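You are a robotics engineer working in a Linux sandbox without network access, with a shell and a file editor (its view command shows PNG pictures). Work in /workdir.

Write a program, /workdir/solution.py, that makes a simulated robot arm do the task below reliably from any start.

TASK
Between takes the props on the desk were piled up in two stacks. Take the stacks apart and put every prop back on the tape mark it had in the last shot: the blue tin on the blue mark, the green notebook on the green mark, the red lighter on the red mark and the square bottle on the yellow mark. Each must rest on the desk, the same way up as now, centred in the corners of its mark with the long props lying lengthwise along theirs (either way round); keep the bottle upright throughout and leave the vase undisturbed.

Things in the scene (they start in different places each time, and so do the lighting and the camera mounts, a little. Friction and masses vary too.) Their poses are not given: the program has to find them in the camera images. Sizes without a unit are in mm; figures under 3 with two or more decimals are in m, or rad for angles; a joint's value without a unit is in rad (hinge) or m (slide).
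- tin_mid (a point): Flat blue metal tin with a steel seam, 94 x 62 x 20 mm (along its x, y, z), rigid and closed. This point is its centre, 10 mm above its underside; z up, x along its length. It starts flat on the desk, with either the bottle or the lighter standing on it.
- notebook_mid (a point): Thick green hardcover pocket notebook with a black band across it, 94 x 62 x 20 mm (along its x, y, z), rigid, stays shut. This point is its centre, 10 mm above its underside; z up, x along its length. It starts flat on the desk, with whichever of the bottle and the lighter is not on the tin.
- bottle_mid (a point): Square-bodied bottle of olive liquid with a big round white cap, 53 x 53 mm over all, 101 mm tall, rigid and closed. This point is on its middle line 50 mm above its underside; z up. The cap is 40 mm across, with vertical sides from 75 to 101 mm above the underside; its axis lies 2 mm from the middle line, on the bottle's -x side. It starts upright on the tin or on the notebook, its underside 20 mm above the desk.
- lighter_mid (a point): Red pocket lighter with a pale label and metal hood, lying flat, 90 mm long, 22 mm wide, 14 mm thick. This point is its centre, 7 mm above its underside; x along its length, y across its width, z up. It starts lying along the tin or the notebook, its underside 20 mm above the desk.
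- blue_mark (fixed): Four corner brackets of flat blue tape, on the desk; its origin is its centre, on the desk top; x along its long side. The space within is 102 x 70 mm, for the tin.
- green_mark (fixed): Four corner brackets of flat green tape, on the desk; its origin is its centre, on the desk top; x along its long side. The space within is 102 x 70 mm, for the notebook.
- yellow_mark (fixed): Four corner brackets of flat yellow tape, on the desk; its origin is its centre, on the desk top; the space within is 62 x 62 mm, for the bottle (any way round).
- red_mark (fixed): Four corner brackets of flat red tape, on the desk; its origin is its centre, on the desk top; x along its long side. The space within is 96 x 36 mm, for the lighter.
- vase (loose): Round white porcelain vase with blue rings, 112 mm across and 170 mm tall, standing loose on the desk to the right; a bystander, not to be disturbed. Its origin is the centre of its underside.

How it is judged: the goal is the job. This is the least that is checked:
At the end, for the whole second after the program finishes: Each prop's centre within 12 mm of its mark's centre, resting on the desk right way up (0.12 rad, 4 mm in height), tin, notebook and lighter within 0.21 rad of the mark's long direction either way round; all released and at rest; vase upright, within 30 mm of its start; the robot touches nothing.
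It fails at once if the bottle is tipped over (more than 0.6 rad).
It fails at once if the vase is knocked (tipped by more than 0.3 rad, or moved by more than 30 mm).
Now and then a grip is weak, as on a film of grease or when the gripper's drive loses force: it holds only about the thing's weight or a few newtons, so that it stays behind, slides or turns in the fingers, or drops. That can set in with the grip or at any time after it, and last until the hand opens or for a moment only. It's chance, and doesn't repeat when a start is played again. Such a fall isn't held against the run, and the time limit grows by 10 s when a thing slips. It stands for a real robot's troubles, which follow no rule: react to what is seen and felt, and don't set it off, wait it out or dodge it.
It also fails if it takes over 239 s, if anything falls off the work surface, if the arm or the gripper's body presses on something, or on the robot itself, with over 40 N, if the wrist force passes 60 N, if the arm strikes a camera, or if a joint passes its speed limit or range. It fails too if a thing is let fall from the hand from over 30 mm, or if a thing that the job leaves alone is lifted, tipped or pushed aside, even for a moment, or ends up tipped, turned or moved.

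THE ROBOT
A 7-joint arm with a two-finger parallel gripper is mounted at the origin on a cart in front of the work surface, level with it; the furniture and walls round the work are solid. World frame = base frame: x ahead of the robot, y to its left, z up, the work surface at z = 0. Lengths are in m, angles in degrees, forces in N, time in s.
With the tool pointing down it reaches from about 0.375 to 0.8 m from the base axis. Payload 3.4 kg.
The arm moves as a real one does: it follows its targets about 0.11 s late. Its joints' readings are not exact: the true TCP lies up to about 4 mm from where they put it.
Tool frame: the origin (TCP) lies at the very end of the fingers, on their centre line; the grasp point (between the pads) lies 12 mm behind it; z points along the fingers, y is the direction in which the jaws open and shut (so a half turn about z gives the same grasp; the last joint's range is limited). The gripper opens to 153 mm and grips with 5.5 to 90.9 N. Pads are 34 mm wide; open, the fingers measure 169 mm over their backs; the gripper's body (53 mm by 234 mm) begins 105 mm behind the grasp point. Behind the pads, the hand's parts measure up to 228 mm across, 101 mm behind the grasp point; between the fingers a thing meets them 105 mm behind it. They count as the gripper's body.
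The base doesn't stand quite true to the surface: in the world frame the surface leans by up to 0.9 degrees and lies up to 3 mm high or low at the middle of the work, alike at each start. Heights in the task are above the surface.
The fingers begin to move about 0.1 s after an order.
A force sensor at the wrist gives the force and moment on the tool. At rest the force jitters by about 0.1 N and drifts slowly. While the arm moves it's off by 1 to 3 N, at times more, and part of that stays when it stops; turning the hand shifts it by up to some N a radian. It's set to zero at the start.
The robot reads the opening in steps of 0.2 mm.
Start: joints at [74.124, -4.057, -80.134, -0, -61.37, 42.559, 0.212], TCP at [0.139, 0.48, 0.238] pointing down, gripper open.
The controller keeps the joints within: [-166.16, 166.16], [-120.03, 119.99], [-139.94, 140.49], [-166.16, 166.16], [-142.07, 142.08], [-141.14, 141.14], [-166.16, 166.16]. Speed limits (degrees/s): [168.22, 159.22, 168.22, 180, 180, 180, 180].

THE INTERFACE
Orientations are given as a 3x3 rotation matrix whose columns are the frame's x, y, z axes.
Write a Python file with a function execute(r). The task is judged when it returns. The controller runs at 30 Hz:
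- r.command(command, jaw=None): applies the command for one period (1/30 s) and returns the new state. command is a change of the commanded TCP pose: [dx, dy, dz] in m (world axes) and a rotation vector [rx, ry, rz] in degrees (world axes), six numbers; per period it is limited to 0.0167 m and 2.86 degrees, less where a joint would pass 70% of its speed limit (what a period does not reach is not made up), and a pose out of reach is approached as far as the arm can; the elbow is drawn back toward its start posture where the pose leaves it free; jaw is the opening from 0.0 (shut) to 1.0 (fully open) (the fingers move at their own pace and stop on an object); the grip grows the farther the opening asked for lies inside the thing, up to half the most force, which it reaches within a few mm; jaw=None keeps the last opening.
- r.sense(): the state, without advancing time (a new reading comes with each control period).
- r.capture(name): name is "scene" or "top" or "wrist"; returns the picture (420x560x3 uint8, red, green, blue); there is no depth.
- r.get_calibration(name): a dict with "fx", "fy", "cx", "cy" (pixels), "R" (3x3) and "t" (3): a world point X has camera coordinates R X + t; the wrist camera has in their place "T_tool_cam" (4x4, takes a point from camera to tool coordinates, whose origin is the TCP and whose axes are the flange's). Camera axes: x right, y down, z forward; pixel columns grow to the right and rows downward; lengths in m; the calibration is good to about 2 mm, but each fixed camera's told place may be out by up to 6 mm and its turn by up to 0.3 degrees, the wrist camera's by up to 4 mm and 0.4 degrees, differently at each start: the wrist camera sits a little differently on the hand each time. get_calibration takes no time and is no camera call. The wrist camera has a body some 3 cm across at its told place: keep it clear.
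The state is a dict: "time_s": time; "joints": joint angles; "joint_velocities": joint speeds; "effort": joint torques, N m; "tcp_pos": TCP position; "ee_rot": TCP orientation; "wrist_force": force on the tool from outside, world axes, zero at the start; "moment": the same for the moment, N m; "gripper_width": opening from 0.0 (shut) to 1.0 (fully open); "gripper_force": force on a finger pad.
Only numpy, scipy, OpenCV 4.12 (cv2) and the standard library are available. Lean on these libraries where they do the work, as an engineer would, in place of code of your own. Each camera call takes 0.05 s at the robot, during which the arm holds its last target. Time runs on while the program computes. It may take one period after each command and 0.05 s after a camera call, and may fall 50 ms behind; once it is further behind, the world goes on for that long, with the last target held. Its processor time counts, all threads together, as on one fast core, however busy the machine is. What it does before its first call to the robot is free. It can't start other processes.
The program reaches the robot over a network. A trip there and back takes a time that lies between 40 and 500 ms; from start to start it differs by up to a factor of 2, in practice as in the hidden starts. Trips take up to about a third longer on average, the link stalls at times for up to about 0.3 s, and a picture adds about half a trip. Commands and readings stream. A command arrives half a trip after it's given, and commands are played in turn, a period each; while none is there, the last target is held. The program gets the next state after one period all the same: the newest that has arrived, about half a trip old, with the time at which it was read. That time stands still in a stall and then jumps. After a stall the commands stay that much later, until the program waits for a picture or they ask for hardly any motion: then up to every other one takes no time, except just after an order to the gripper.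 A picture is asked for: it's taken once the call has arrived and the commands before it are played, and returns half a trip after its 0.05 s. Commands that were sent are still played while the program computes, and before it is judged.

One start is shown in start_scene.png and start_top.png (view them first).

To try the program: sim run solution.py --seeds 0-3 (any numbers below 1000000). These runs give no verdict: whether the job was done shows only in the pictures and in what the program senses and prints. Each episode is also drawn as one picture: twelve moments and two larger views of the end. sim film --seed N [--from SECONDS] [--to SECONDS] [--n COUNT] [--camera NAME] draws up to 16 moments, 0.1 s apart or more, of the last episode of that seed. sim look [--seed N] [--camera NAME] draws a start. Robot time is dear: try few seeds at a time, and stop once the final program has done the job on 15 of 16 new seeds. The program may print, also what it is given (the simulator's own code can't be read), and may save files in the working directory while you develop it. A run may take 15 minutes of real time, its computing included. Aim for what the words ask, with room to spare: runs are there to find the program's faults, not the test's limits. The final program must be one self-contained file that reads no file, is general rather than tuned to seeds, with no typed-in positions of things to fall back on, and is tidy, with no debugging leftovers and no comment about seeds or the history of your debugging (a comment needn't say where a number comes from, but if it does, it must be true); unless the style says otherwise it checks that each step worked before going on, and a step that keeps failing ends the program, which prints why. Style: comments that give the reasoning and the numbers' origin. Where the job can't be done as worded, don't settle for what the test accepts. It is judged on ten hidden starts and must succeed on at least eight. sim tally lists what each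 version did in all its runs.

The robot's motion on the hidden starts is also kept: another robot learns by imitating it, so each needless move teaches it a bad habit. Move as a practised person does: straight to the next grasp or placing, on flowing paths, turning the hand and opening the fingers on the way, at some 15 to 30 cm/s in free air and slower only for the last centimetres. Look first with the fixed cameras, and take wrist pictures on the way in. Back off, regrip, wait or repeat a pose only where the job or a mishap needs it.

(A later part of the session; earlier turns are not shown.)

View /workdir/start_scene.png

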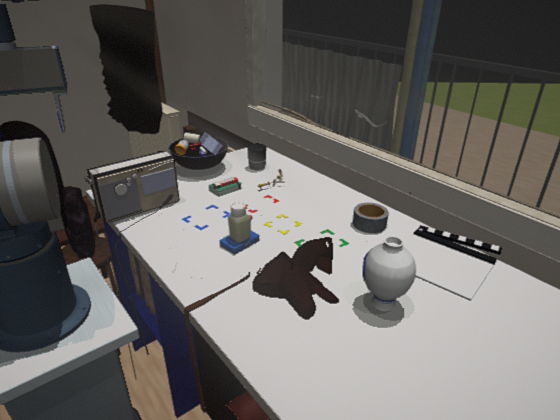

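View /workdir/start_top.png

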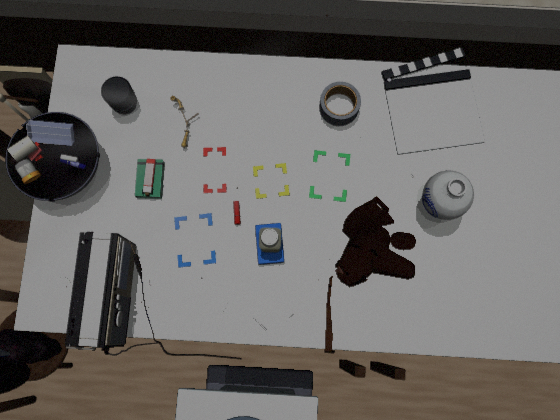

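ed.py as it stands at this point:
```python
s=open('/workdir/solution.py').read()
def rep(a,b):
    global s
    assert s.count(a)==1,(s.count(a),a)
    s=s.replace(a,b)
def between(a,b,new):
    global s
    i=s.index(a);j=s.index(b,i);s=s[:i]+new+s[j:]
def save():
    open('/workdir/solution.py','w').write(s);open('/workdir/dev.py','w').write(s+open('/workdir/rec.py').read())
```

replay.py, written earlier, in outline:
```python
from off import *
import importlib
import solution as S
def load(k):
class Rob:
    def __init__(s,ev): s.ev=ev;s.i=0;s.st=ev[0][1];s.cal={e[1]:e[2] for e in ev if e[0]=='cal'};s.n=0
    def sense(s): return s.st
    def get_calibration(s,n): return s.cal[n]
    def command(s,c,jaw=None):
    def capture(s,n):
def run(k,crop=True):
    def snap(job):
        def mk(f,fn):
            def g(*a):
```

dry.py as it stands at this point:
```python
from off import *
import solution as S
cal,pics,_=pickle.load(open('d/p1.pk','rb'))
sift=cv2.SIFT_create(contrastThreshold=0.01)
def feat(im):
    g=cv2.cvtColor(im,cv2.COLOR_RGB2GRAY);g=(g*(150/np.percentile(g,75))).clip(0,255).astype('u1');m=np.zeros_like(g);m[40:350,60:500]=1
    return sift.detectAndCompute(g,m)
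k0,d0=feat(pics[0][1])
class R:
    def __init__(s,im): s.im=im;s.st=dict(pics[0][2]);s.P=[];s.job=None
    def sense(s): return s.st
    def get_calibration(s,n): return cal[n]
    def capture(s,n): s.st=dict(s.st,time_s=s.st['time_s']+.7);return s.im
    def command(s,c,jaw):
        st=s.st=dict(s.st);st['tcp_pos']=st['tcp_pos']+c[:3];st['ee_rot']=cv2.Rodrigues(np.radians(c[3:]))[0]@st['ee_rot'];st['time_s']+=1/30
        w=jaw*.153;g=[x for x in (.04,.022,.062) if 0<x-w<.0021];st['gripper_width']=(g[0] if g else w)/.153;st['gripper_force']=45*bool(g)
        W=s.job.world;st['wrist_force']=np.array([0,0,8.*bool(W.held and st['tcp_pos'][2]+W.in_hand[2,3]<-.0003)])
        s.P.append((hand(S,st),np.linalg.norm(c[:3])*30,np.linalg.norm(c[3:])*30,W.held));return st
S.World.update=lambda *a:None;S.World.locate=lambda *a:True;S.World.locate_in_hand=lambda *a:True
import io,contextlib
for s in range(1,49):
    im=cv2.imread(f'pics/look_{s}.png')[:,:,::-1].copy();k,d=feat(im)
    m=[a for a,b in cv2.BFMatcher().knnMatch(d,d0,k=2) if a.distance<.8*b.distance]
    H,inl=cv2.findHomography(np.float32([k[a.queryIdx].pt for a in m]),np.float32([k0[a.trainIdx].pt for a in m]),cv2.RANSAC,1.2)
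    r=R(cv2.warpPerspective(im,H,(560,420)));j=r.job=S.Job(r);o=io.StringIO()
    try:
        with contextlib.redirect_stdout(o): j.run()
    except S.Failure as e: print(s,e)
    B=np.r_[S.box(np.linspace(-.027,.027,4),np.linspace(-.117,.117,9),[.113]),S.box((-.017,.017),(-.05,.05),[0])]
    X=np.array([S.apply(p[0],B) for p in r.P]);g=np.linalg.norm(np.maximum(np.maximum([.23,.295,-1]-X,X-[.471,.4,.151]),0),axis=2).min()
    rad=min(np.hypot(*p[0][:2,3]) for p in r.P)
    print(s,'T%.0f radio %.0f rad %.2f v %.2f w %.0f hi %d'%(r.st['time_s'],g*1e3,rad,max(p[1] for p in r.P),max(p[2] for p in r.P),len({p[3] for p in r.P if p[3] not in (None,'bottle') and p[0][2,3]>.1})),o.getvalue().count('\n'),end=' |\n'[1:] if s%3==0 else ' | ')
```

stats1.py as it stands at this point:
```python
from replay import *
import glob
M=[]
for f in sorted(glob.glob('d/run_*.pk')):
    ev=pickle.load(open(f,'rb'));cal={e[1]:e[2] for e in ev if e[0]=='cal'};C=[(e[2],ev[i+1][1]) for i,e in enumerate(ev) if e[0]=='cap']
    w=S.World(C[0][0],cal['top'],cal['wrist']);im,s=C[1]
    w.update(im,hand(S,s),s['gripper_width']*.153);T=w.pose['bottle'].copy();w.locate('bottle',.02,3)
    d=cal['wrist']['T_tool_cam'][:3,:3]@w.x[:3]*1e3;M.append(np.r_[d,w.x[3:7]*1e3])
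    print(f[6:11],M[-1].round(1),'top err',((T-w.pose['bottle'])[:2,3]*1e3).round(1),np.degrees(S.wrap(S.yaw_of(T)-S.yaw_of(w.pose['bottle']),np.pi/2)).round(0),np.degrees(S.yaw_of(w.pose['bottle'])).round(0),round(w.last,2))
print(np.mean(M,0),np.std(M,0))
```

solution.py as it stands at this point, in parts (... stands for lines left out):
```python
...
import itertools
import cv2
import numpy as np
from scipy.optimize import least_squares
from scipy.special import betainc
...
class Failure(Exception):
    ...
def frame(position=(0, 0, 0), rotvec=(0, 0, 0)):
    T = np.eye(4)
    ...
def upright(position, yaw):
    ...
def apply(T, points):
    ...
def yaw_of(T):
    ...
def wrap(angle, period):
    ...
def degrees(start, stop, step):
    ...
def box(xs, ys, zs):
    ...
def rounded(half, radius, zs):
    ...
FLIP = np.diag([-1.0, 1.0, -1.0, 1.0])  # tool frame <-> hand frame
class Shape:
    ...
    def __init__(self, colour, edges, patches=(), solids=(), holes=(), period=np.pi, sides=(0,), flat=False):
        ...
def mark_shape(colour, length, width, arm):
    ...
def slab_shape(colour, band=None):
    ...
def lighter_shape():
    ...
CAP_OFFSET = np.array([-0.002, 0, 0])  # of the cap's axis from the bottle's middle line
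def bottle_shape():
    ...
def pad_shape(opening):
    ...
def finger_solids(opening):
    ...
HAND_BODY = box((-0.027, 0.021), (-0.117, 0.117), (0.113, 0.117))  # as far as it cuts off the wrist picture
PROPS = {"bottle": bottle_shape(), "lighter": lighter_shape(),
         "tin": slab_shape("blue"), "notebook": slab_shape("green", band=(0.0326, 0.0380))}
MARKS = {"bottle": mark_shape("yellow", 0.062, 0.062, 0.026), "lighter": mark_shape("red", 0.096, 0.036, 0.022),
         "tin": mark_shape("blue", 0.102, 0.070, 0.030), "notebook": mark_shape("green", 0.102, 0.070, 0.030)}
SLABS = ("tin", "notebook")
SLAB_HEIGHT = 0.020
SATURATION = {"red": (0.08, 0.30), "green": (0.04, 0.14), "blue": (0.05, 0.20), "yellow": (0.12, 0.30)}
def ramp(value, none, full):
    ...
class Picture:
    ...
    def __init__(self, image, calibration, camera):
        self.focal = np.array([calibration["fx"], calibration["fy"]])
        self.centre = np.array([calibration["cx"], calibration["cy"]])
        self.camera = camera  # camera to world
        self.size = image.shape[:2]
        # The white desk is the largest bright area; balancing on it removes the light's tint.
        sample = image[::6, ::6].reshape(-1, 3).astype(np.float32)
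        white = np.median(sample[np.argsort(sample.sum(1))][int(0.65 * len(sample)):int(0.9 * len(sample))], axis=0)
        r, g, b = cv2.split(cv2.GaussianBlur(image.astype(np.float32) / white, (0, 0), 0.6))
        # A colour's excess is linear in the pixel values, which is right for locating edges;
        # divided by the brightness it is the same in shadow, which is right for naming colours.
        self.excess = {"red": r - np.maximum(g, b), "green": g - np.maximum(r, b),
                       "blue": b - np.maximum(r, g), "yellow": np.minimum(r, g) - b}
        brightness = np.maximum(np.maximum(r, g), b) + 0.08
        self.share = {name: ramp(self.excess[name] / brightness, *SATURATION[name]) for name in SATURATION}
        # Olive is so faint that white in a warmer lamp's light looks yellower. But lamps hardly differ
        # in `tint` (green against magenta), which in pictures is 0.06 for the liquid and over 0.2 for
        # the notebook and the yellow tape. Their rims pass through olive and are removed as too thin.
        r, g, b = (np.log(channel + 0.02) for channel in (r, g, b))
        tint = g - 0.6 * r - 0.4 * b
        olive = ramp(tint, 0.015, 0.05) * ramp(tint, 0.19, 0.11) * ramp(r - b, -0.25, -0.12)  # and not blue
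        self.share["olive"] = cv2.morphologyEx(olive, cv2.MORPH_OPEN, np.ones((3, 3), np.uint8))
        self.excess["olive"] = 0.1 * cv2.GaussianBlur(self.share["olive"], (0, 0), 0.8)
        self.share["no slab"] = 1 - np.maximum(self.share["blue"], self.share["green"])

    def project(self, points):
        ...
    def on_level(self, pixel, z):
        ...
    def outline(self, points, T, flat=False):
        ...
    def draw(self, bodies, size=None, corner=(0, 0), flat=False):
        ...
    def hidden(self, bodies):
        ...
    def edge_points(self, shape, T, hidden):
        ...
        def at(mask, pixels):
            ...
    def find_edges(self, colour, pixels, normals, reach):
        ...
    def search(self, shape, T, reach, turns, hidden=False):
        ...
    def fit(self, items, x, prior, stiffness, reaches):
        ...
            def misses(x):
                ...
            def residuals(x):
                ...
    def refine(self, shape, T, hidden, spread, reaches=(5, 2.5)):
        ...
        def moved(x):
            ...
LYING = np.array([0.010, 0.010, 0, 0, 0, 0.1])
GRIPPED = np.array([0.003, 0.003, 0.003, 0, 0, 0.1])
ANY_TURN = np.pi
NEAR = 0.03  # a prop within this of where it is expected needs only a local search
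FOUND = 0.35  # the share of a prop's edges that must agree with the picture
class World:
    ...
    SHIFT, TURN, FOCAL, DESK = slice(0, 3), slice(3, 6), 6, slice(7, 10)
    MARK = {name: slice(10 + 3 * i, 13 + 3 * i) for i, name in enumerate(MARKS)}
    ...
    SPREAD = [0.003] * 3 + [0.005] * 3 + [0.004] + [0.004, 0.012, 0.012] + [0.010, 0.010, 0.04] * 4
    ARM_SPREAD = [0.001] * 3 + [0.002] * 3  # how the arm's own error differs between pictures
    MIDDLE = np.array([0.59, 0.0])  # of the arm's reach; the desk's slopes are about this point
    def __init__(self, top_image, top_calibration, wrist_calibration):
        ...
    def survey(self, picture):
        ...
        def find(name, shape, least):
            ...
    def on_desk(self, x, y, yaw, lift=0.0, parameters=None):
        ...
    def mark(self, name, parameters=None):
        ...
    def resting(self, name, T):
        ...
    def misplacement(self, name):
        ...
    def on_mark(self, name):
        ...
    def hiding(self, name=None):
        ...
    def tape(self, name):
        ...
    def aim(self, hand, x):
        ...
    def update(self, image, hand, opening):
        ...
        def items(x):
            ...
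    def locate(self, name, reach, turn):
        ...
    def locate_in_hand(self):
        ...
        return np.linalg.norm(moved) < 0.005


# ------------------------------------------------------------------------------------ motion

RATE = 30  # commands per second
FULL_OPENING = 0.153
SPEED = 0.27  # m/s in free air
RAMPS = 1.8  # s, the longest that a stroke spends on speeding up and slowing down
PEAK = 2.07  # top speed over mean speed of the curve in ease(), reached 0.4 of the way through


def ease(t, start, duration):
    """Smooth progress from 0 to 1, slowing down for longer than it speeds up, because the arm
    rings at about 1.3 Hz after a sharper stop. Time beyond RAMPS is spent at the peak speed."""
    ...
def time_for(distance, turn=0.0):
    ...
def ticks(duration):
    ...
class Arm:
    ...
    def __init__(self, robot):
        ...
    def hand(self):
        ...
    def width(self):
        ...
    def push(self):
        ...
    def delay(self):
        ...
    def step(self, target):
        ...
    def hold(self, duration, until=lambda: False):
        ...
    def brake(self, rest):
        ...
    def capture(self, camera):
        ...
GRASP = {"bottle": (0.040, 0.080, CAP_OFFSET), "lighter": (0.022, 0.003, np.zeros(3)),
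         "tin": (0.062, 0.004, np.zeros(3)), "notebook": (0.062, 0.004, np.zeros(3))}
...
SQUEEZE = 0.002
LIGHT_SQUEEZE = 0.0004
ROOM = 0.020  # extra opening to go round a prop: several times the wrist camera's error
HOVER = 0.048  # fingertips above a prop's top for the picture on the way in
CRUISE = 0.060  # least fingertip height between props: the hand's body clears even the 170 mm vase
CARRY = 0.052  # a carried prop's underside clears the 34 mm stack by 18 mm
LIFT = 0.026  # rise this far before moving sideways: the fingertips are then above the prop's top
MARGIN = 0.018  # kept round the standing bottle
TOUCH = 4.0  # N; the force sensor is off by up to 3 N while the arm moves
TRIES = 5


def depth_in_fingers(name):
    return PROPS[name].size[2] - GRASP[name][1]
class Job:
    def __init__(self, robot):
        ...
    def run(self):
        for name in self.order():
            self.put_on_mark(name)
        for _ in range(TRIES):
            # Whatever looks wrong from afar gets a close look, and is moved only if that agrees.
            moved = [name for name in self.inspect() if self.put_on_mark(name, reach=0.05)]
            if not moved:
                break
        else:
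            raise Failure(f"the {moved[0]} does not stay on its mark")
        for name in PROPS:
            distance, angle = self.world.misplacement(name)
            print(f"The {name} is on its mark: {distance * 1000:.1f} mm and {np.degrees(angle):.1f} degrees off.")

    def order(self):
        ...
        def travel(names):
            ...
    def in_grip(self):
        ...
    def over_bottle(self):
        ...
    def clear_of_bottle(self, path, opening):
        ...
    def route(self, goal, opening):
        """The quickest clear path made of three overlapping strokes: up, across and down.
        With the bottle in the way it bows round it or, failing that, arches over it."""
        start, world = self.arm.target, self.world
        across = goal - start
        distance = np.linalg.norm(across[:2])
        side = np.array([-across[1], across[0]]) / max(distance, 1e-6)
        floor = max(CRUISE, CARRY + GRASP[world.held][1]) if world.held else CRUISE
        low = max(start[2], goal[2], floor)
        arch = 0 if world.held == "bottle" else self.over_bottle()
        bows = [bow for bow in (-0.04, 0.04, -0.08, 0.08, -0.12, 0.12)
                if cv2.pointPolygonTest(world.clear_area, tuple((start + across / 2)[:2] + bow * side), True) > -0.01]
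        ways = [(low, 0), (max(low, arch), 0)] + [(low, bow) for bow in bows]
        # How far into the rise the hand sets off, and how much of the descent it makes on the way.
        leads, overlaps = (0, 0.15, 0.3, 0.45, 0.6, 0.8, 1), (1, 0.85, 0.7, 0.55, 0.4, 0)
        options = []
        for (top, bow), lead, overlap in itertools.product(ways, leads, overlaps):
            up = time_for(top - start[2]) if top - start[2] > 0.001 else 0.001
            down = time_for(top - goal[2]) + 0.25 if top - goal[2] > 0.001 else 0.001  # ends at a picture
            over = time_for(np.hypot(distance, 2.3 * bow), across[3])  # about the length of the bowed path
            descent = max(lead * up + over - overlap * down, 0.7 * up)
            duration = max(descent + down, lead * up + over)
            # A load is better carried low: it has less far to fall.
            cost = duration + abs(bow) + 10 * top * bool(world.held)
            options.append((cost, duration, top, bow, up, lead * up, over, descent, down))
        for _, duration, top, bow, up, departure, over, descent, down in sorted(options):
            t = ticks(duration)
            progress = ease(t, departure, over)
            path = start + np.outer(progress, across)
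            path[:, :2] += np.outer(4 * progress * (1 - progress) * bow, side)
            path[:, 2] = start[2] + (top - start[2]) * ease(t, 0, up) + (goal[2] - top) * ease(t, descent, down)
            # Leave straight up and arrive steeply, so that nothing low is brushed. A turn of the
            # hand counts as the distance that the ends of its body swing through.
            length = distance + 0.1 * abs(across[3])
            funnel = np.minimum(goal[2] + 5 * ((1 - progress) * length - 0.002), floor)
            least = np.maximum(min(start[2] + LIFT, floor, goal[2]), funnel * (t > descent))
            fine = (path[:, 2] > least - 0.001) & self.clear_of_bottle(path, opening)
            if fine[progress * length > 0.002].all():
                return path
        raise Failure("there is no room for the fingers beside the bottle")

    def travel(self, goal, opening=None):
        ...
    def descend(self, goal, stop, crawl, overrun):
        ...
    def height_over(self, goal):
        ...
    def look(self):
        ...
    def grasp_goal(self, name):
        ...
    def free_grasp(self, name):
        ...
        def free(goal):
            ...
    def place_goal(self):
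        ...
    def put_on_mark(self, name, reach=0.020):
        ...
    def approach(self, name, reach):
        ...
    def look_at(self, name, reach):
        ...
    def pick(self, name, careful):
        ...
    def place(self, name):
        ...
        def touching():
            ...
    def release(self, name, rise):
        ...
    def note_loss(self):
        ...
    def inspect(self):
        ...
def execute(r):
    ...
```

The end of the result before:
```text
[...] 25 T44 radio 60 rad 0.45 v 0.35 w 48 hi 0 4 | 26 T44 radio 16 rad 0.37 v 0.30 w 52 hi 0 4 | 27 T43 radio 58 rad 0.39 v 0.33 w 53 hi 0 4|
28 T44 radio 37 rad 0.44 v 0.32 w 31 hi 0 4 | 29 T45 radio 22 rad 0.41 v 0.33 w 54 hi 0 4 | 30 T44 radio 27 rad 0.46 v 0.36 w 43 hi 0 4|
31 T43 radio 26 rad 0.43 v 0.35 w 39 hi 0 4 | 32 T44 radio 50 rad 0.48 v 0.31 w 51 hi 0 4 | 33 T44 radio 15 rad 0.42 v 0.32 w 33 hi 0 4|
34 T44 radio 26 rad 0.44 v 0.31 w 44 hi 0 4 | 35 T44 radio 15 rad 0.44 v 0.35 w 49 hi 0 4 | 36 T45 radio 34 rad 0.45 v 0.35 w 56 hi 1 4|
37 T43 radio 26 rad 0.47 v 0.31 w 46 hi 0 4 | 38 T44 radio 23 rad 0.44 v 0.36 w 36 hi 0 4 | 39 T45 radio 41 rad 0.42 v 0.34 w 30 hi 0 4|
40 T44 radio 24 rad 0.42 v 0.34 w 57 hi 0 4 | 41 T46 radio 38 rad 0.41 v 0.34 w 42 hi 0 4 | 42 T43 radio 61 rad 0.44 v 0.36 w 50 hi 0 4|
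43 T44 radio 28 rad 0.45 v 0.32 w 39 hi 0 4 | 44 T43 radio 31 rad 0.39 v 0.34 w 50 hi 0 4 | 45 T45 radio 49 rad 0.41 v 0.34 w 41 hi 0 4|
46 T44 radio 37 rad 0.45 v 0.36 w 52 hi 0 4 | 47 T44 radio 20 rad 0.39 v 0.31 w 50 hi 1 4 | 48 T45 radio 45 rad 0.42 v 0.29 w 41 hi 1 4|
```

```bash
cd /workdir; python3 - <<'E'
from ed import *
between("            funnel = np.minimum","            fine =",'''            leaving = start[2] + LIFT + STEEP * (progress * length - 0.002)
            arriving = goal[2] + STEEP * ((1 - progress) * length - 0.002)
            least = np.minimum(np.minimum(leaving, arriving), floor - 0.004)
''')
rep("(path[:, 2] > least - 0.001)","(path[:, 2] > least)")
rep('''                return path
''','''                # Strokes that overlap add up in speed; stretch the time if that is too fast.
                stretch = max(np.linalg.norm(np.diff(path[:, :3], axis=0), axis=1).max() * RATE / TOP_SPEED, 1)
                slower = ticks(t[-1] * stretch) / stretch
                return np.column_stack([np.interp(slower, t, column) for column in path.T])
''')
rep("SPEED = 0.27  # m/s in free air\n","SPEED, TOP_SPEED = 0.27, 0.30  # m/s in free air, of one stroke and of overlapping ones\n")
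rep("MARGIN = 0.018 ","STEEP = 8  # height gained per distance from a grasp or a mark: tall clutter stands within 10 mm of the hand\nMARGIN = 0.018 ")
save()
E
sed -i "s/g=np.linalg.norm(np.maximum(np.maximum(\[.23,.295,-1\]-X,X-\[.471,.4,.151\]),0),axis=2).min()/G=np.linalg.norm(np.maximum(np.maximum([.23,.295,-1]-X,X-[.471,.4,.151]),0),axis=2).min(1);g=G.min()\n    if g<.012: p=r.P[G.argmin()];print('<<',p[0][:3,3],np.degrees(S.yaw_of(p[0])).round(),p[3],'>>')/" dry.py; python3 dry.py
```

```text
1 T45 radio 15 rad 0.46 v 0.30 w 47 hi 1 4 | 2 T46 radio 30 rad 0.47 v 0.29 w 51 hi 0 4 | 3 T44 radio 23 rad 0.43 v 0.30 w 54 hi 0 4|
4 T47 radio 28 rad 0.42 v 0.29 w 27 hi 1 4 | 5 T46 radio 56 rad 0.38 v 0.29 w 54 hi 0 4 | 6 T46 radio 33 rad 0.44 v 0.28 w 37 hi 0 4|
<< [0.4588 0.1654 0.0363] -14.0 None >>
7 T48 radio 10 rad 0.39 v 0.28 w 52 hi 0 4 | 8 T46 radio 12 rad 0.44 v 0.29 w 52 hi 0 4 | 9 T46 radio 12 rad 0.45 v 0.30 w 56 hi 0 4|
10 T47 radio 39 rad 0.42 v 0.29 w 54 hi 0 4 | 11 T46 radio 27 rad 0.43 v 0.30 w 52 hi 1 4 | 12 T45 radio 30 rad 0.44 v 0.28 w 39 hi 2 4|
13 T46 radio 45 rad 0.47 v 0.29 w 50 hi 0 4 | 14 T45 radio 50 rad 0.44 v 0.29 w 48 hi 0 4 | 15 T46 radio 18 rad 0.38 v 0.29 w 55 hi 1 4|
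16 T45 radio 18 rad 0.38 v 0.29 w 44 hi 1 4 | 17 T46 radio 24 rad 0.41 v 0.29 w 43 hi 1 4 | 18 T45 radio 33 rad 0.44 v 0.29 w 35 hi 0 4|
19 T47 radio 15 rad 0.46 v 0.29 w 38 hi 0 4 | 20 T46 radio 26 rad 0.47 v 0.28 w 56 hi 1 4 | 21 T47 radio 35 rad 0.48 v 0.29 w 41 hi 0 4|
22 T46 radio 32 rad 0.38 v 0.30 w 42 hi 0 4 | 23 T45 radio 22 rad 0.47 v 0.29 w 47 hi 0 4 | 24 T45 radio 41 rad 0.39 v 0.30 w 28 hi 1 4|
25 T46 radio 60 rad 0.45 v 0.30 w 48 hi 0 4 | 26 T46 radio 16 rad 0.37 v 0.29 w 52 hi 0 4 | 27 T45 radio 58 rad 0.39 v 0.29 w 53 hi 0 4|
28 T45 radio 37 rad 0.44 v 0.29 w 31 hi 1 4 | 29 T46 radio 22 rad 0.41 v 0.29 w 54 hi 1 4 | 30 T46 radio 27 rad 0.46 v 0.30 w 43 hi 0 4|
31 T45 radio 26 rad 0.43 v 0.29 w 39 hi 0 4 | 32 T46 radio 50 rad 0.48 v 0.29 w 51 hi 0 4 | 33 T46 radio 22 rad 0.42 v 0.29 w 33 hi 0 4|
34 T46 radio 26 rad 0.44 v 0.29 w 44 hi 0 4 | 35 T46 radio 14 rad 0.44 v 0.30 w 45 hi 0 4 | 36 T47 radio 34 rad 0.45 v 0.29 w 56 hi 1 4|
37 T45 radio 28 rad 0.47 v 0.29 w 46 hi 0 4 | 38 T46 radio 23 rad 0.44 v 0.30 w 36 hi 0 4 | 39 T47 radio 41 rad 0.42 v 0.29 w 30 hi 0 4|
40 T46 radio 24 rad 0.42 v 0.29 w 57 hi 0 4 | 41 T48 radio 38 rad 0.41 v 0.29 w 42 hi 0 4 | 42 T46 radio 58 rad 0.44 v 0.30 w 50 hi 0 4|
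43 T46 radio 26 rad 0.45 v 0.29 w 39 hi 0 4 | 44 T46 radio 31 rad 0.39 v 0.29 w 50 hi 0 4 | 45 T47 radio 49 rad 0.41 v 0.29 w 41 hi 0 4|
46 T46 radio 37 rad 0.45 v 0.30 w 52 hi 0 4 | 47 T46 radio 22 rad 0.39 v 0.29 w 50 hi 1 4 | 48 T47 radio 37 rad 0.42 v 0.28 w 41 hi 1 4|
```

```bash
cd /workdir; python3 - <<'E'
from ed import *
rep("STEEP = 8  # height gained per distance from a grasp or a mark: tall clutter stands within 10 mm of the hand","STEEP = 8  # slope of the path at a grasp or a mark, where the radio can be just 10 mm from the hand")
save()
E
awk 'length>120{print FILENAME": "FNR}' solution.py; sim run solution.py --seeds 100-103
```

```text
seed 100: ran (54.34 s, 1.48 s of it while the program computed)
  peaks (forces smoothed over 0.04 s; joint_speed as a share of its limit): {'wrist_N': 19.87, 'joint_speed': 0.29}
  printed:
    The bottle is on its mark: 3.5 mm and 14.9 degrees off.
    The lighter is on its mark: 0.8 mm and 0.4 degrees off.
    The tin is on its mark: 0.6 mm and 0.1 degrees off.
    The notebook is on its mark: 0.4 mm and 0.1 degrees off.
seed 101: ran (50.87 s, 1.21 s of it while the program computed)
  peaks (forces smoothed over 0.04 s; joint_speed as a share of its limit): {'wrist_N': 15.85, 'joint_speed': 0.27}
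  printed:
    The bottle is on its mark: 1.4 mm and 3.0 degrees off.
    The lighter is on its mark: 1.4 mm and 0.2 degrees off.
    The tin is on its mark: 0.2 mm and 0.1 degrees off.
    The notebook is on its mark: 0.8 mm and 0.1 degrees off.
seed 102: ran (56.1 s, 1.19 s of it while the program computed)
  peaks (forces smoothed over 0.04 s; joint_speed as a share of its limit): {'wrist_N': 17.86, 'joint_speed': 0.35}
  printed:
    The bottle is on its mark: 0.4 mm and 0.5 degrees off.
    The lighter is on its mark: 1.0 mm and 0.3 degrees off.
    The tin is on its mark: 1.2 mm and 0.2 degrees off.
    The notebook is on its mark: 0.3 mm and 0.0 degrees off.
seed 103: ran (56.35 s, 1.27 s of it while the program computed)
  peaks (forces smoothed over 0.04 s; joint_speed as a share of its limit): {'wrist_N': 16.88, 'joint_speed': 0.29}
  printed:
    The bottle is on its mark: 0.5 mm and 1.5 degrees off.
    The lighter is on its mark: 0.2 mm and 0.2 degrees off.
    The tin is on its mark: 0.4 mm and 0.2 degrees off.
    The notebook is on its mark: 0.9 mm and 0.0 degrees off.
seed 100 drawn, picture: /workdir/pics/film_36_100.png
seed 101 drawn, picture: /workdir/pics/film_36_101.png
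seed 102 drawn, picture: /workdir/pics/film_36_102.png
seed 103 drawn, picture: /workdir/pics/film_36_103.png
4 run
```

View /workdir/pics/film_36_100.png

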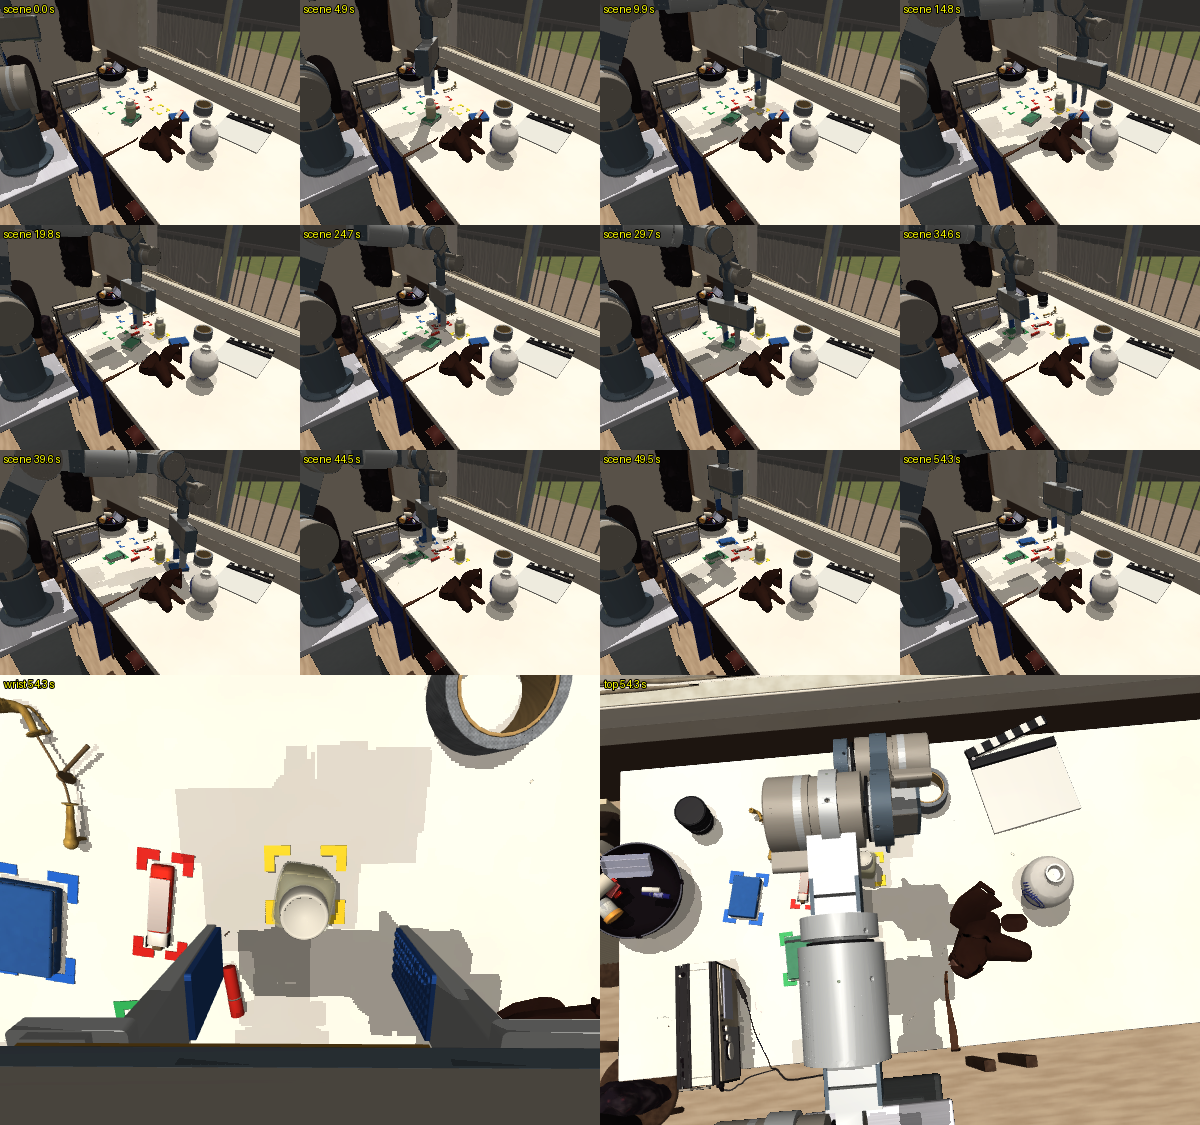

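```bash
cd /workdir; rm -f pics/part*; sim film --seed 100 --from 5 --to 20 --n 16 --camera wrist
```

View /workdir/pics/part_0_100.png

```text
picture: /workdir/pics/part_0_100.png
```

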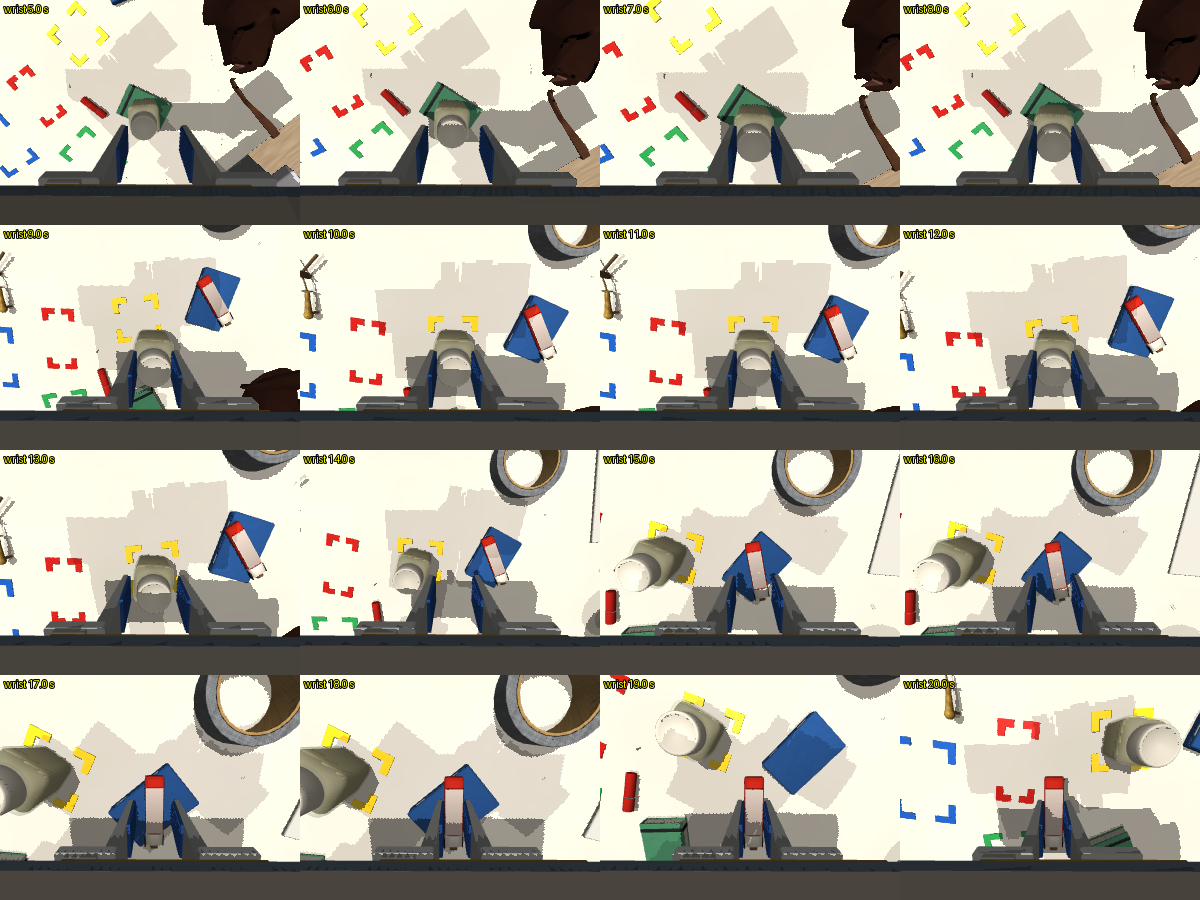

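```bash
cd /workdir; sed 's/for name in self.order():/for name in ["bottle"]:/; s/moved = \[name for name in self.inspect().*/moved = []; self.inspect()/' dev.py > dev2.py; sim run dev2.py --seeds 100 | tee o.txt; k=$(grep -o "log [0-9]*" o.txt | cut -c5-); python3 - $k <<'E'
from replay import *
ev=load(sys.argv[1]);I=[e[2] for e in ev if e[0]=='cap'];O=[]
for im,(y,x) in zip(I[1:4],((130,195),(130,195),(60,300))):
    p=S.Picture(im,dict(fx=1,fy=1,cx=1,cy=1),None)
    sm=im[::6,::6].reshape(-1,3).astype('f4');wh=np.median(sm[np.argsort(sm.sum(1))][int(.65*len(sm)):int(.9*len(sm))],0);print(wh)
    l=np.log(cv2.GaussianBlur(im.astype('f4'),(0,0),.6)/wh+.02);t=l[...,1]-.6*l[...,0]-.4*l[...,2]
    cr=lambda a:cv2.resize(a[y:y+160,x:x+160].clip(0,255).astype('u1'),(480,480),interpolation=cv2.INTER_NEAREST)
    g=lambda a:cv2.cvtColor(cr(a),cv2.COLOR_GRAY2RGB)
    O.append(np.vstack([cr(im),g(128+t*1500),g(p.share['olive']*255)]))
cv2.imwrite('m.png',np.hstack(O)[:,:,::-1])
E
```

View /workdir/m.png

```text
seed 100: ran (25.32 s, 0.89 s of it while the program computed)
  peaks (forces smoothed over 0.04 s; joint_speed as a share of its limit): {'wrist_N': 13.02, 'joint_speed': 0.25}
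  printed:
    The bottle slipped out of the fingers.
    The bottle is on its mark: 0.2 mm and 0.1 degrees off.
    The lighter is on its mark: 282.1 mm and 35.6 degrees off.
    The tin is on its mark: 417.7 mm and 12.5 degrees off.
    The notebook is on its mark: 159.4 mm and 19.2 degrees off.
    log 08734
seed 100 drawn, picture: /workdir/pics/film_37_100.png
1 run
[144. 145. 138.]
[143. 144. 138.]
[141. 142. 137.]
```

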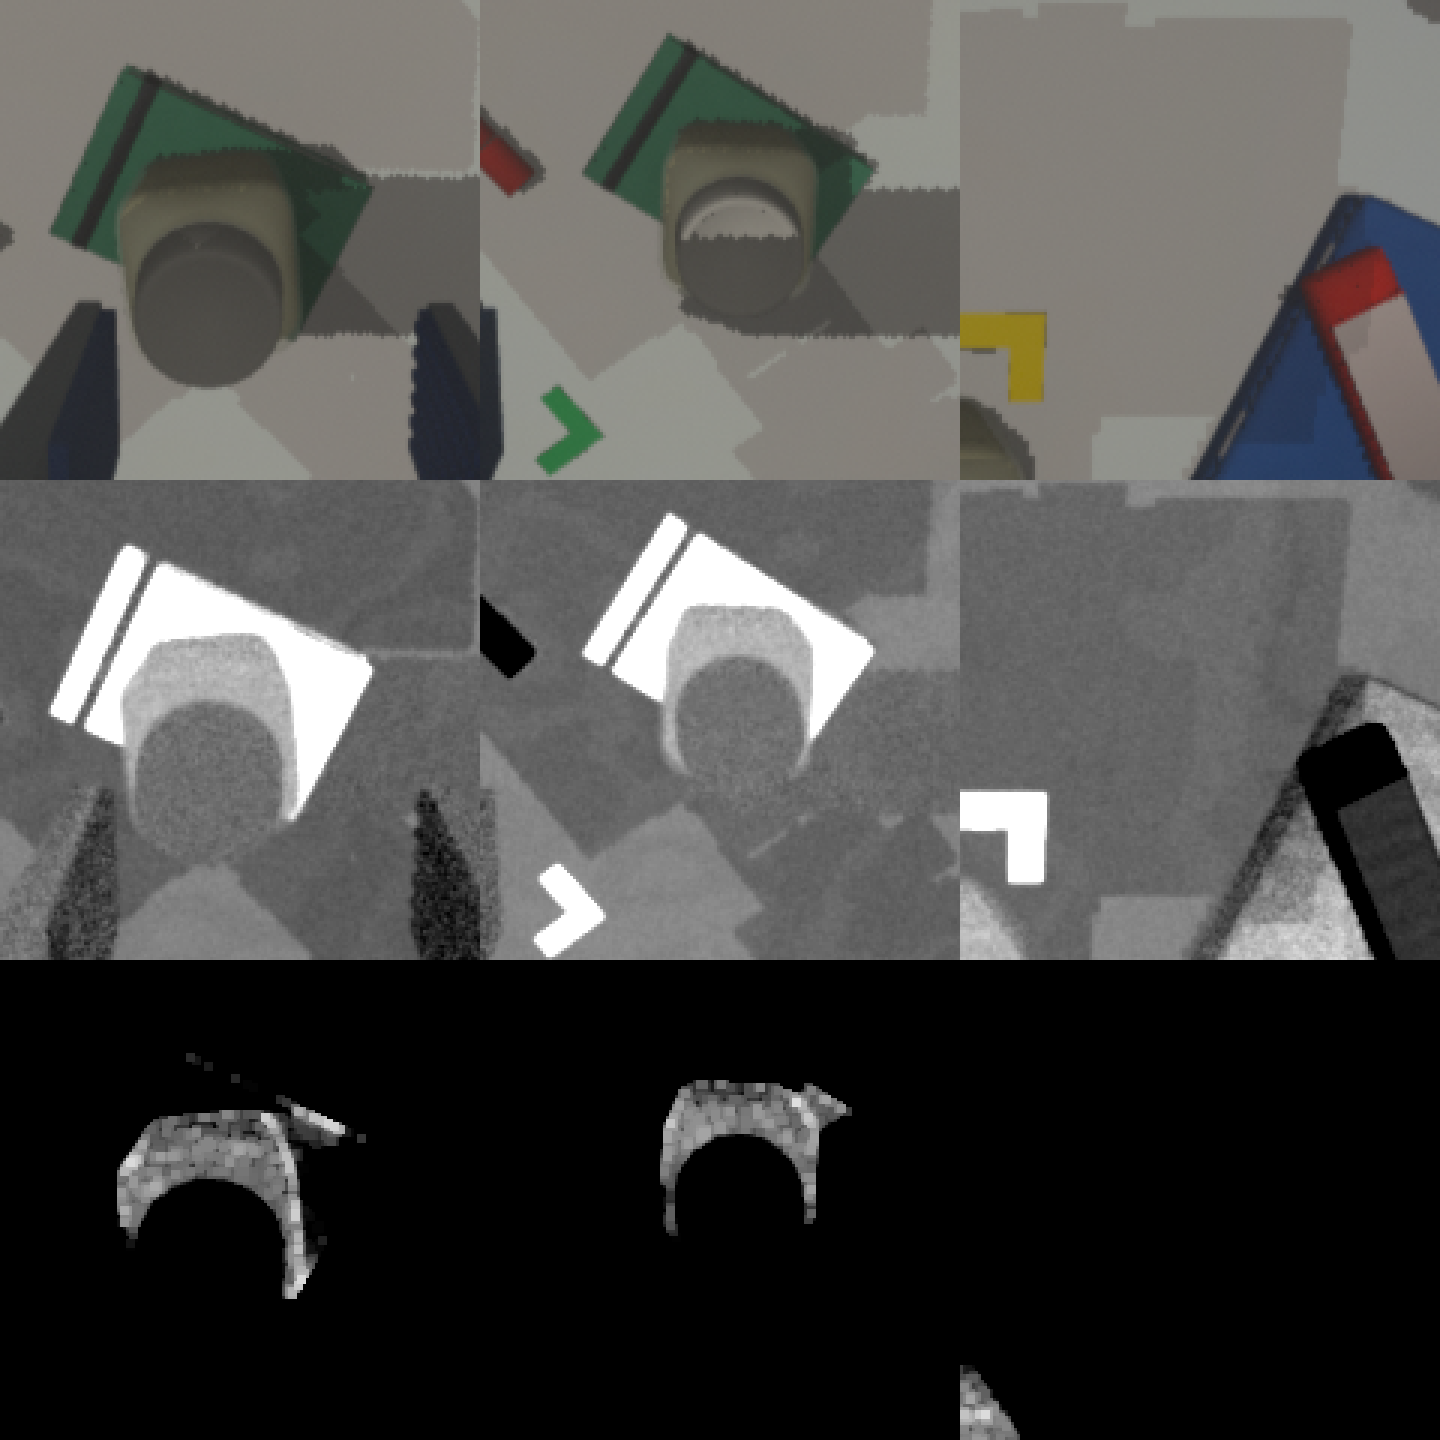

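```bash
cd /workdir; cat > bot.py <<'E'
from replay import *
import glob,io,contextlib
O=[]
for f in sorted(glob.glob('d/run_*.pk')):
    ev=pickle.load(open(f,'rb'));cal={e[1]:e[2] for e in ev if e[0]=='cal'};C=[(e[2],ev[i+1][1]) for i,e in enumerate(ev) if e[0]=='cap']
    w=S.World(C[0][0],cal['top'],cal['wrist']);out=[]
    im,s=C[1];w.update(im,hand(S,s),s['gripper_width']*.153);w.locate('bottle',.02,3);T=w.pose['bottle']
    out.append('%.2f'%w.picture.refine(S.PROPS['bottle'],T,w.picture.hidden(w.hiding('bottle')),S.LYING)[0]);A=w.picture.share['olive']
    j=next((j for j,(im,s) in enumerate(C) if s['gripper_force']>10),None)
    if j:
        g=next(e[3] for e in ev if e[0]=='cmd' and e[3]['gripper_force']>10)
        w.in_hand=np.linalg.inv(hand(S,g))@w.pose.pop('bottle');w.held='bottle';im,s=C[j];w.update(im,hand(S,s),s['gripper_width']*.153)
        T0=w.hand@w.in_hand;a,T=w.picture.refine(S.PROPS['bottle'],T0,w.picture.hidden(w.hiding('bottle'))|w.tape('bottle'),S.GRIPPED)
        out+=['| %.2f'%a,((np.linalg.inv(T0)@T)[:3,3]*1e3).round(1),np.degrees(S.yaw_of(np.linalg.inv(T0)@T)).round(1)]
    print(f[6:11],*out);O.append(np.vstack([A[150:290,210:340],w.picture.share['olive'][150:290,210:340]])*255)
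O+=[O[0]*0]*(-len(O)%10)
cv2.imwrite('m.png',np.vstack([np.hstack(O[i:i+10]) for i in range(0,len(O),10)]).astype('u1'))
E
python3 bot.py > a.txt; python3 - <<'E'
from ed import *
between("        # Olive is so faint",'''        self.share["olive"] = cv2''','''        # Olive is so faint that white in a warmer lamp's light looks yellower. Lamps differ much less
        # in `tint` (green against magenta), and what is left goes by comparing with the white nearby.
        # In pictures the tint is 0.06 for the liquid and over 0.2 for the notebook and the yellow
        # tape. Their rims pass through olive and are removed as too thin.
        r, g, b = (np.log(channel + 0.02) for channel in (r, g, b))
        tint = cv2.bilateralFilter(g - 0.6 * r - 0.4 * b, 5, 0.03, 2)
        not_blue = ramp(r - b, -0.25, -0.12)
        plain = not_blue * (np.abs(tint) < 0.03)
        tint -= cv2.blur(tint * plain, (51, 51)) / (cv2.blur(plain, (51, 51)) + 0.02)
        olive = ramp(tint, 0.015, 0.045) * ramp(tint, 0.17, 0.11) * not_blue
''')
save()
E
python3 bot.py > b.txt; paste a.txt b.txt | expand -t 50
```

View /workdir/m.png

```text
01024 0.95 | 0.95 [0.4 0.2 0.9] -0.2              01024 0.93 | 0.94 [0.1 0.2 0.2] 0.6
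02547 0.92 | 0.93 [-1.4 -0.1 -1.9] -0.6           02547 0.94 | 0.92 [-1.4  0.1 -2.5] -0.2
03550 0.79 | 0.86 [-1.4 -0.1 -2. ] -3.5           03550 0.83 | 0.88 [-1.3 -0.1 -2.1] -2.2
08734 0.55 | 0.61 [-0.5  0.5  0.4] 5.6            08734 0.83 | 0.83 [-0.3  0.2 -3.4] -2.0
10543 0.94 | 0.94 [0.1 0.2 0.7] 0.2               10543 0.94 | 0.93 [0.  0.2 0. ] 1.5
27231 0.79 | 0.66 [ 0.3 -0.2  0.6] 0.0            27231 0.67 | 0.57 [-0.5 -0.6 -0.4] 1.6
27391 0.97 | 0.73 [-0.5  1.6  0.1] 0.2            27391 0.78 | 0.63 [-2.3 -0.2  0.7] -0.8
28619 0.92 | 0.73 [-0.1  0.1 -2.5] -2.2           28619 0.93 | 0.68 [-0.2  0.1 -3.2] -2.5
36115 0.94 | 0.91 [0.3 0.8 1.4] 0.7               36115 0.78 | 0.88 [-0.1  0.8 -1.1] -0.7
36888 0.96 | 0.95 [-0.8  0.6 -1. ] -0.4           36888 0.95 | 0.92 [-1.   0.5 -1.9] 0.1
38607 0.91 | 0.94 [-1.5 -0.3 -2.3] 1.9            38607 0.90 | 0.94 [-1.3 -0.3 -1.9] 1.1
43803 0.93 | 0.96 [-0.1  0.2  1.9] -0.5           43803 0.95 | 0.95 [-0.7  0.  -0.3] -0.8
45230 0.92 | 0.79 [-0.4 -0.6 -0.8] 3.4            45230 0.81 | 0.64 [ 0.1 -0.1  2.5] 5.4
63637 0.95 | 0.93 [-0.3  0.5 -0.4] -0.1           63637 0.95 | 0.91 [-0.6  0.2 -1.8] -0.1
63881 0.85 | 0.89 [-0.4  0.2  0.3] -0.7           63881 0.85 | 0.89 [-0.5  0.1 -0.3] -0.9
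68933 0.81 | 0.96 [-0.5  0.1  0.7] -0.1           68933 0.81 | 0.91 [-1.6 -0.1 -2.8] -0.7
70350 0.96 | 0.95 [ 0.4 -0.   2.3] 0.2            70350 0.95 | 0.97 [ 0.3 -0.   1.3] 0.4
90503 0.94 | 0.93 [-0.3  0.2  0.9] -0.1           90503 0.89 | 0.92 [-0.3  0.2  1. ] 0.1
97623 0.94 | 0.94 [-0.4  1.   2.3] 0.1            97623 0.94 | 0.92 [-0.8  0.6  0.1] -0.3
s7.pk 0.84 | 0.94 [-0.1  0.9  0.5] 2.2            s7.pk 0.84 | 0.89 [-0.4  0.7 -0.3] 1.1
```

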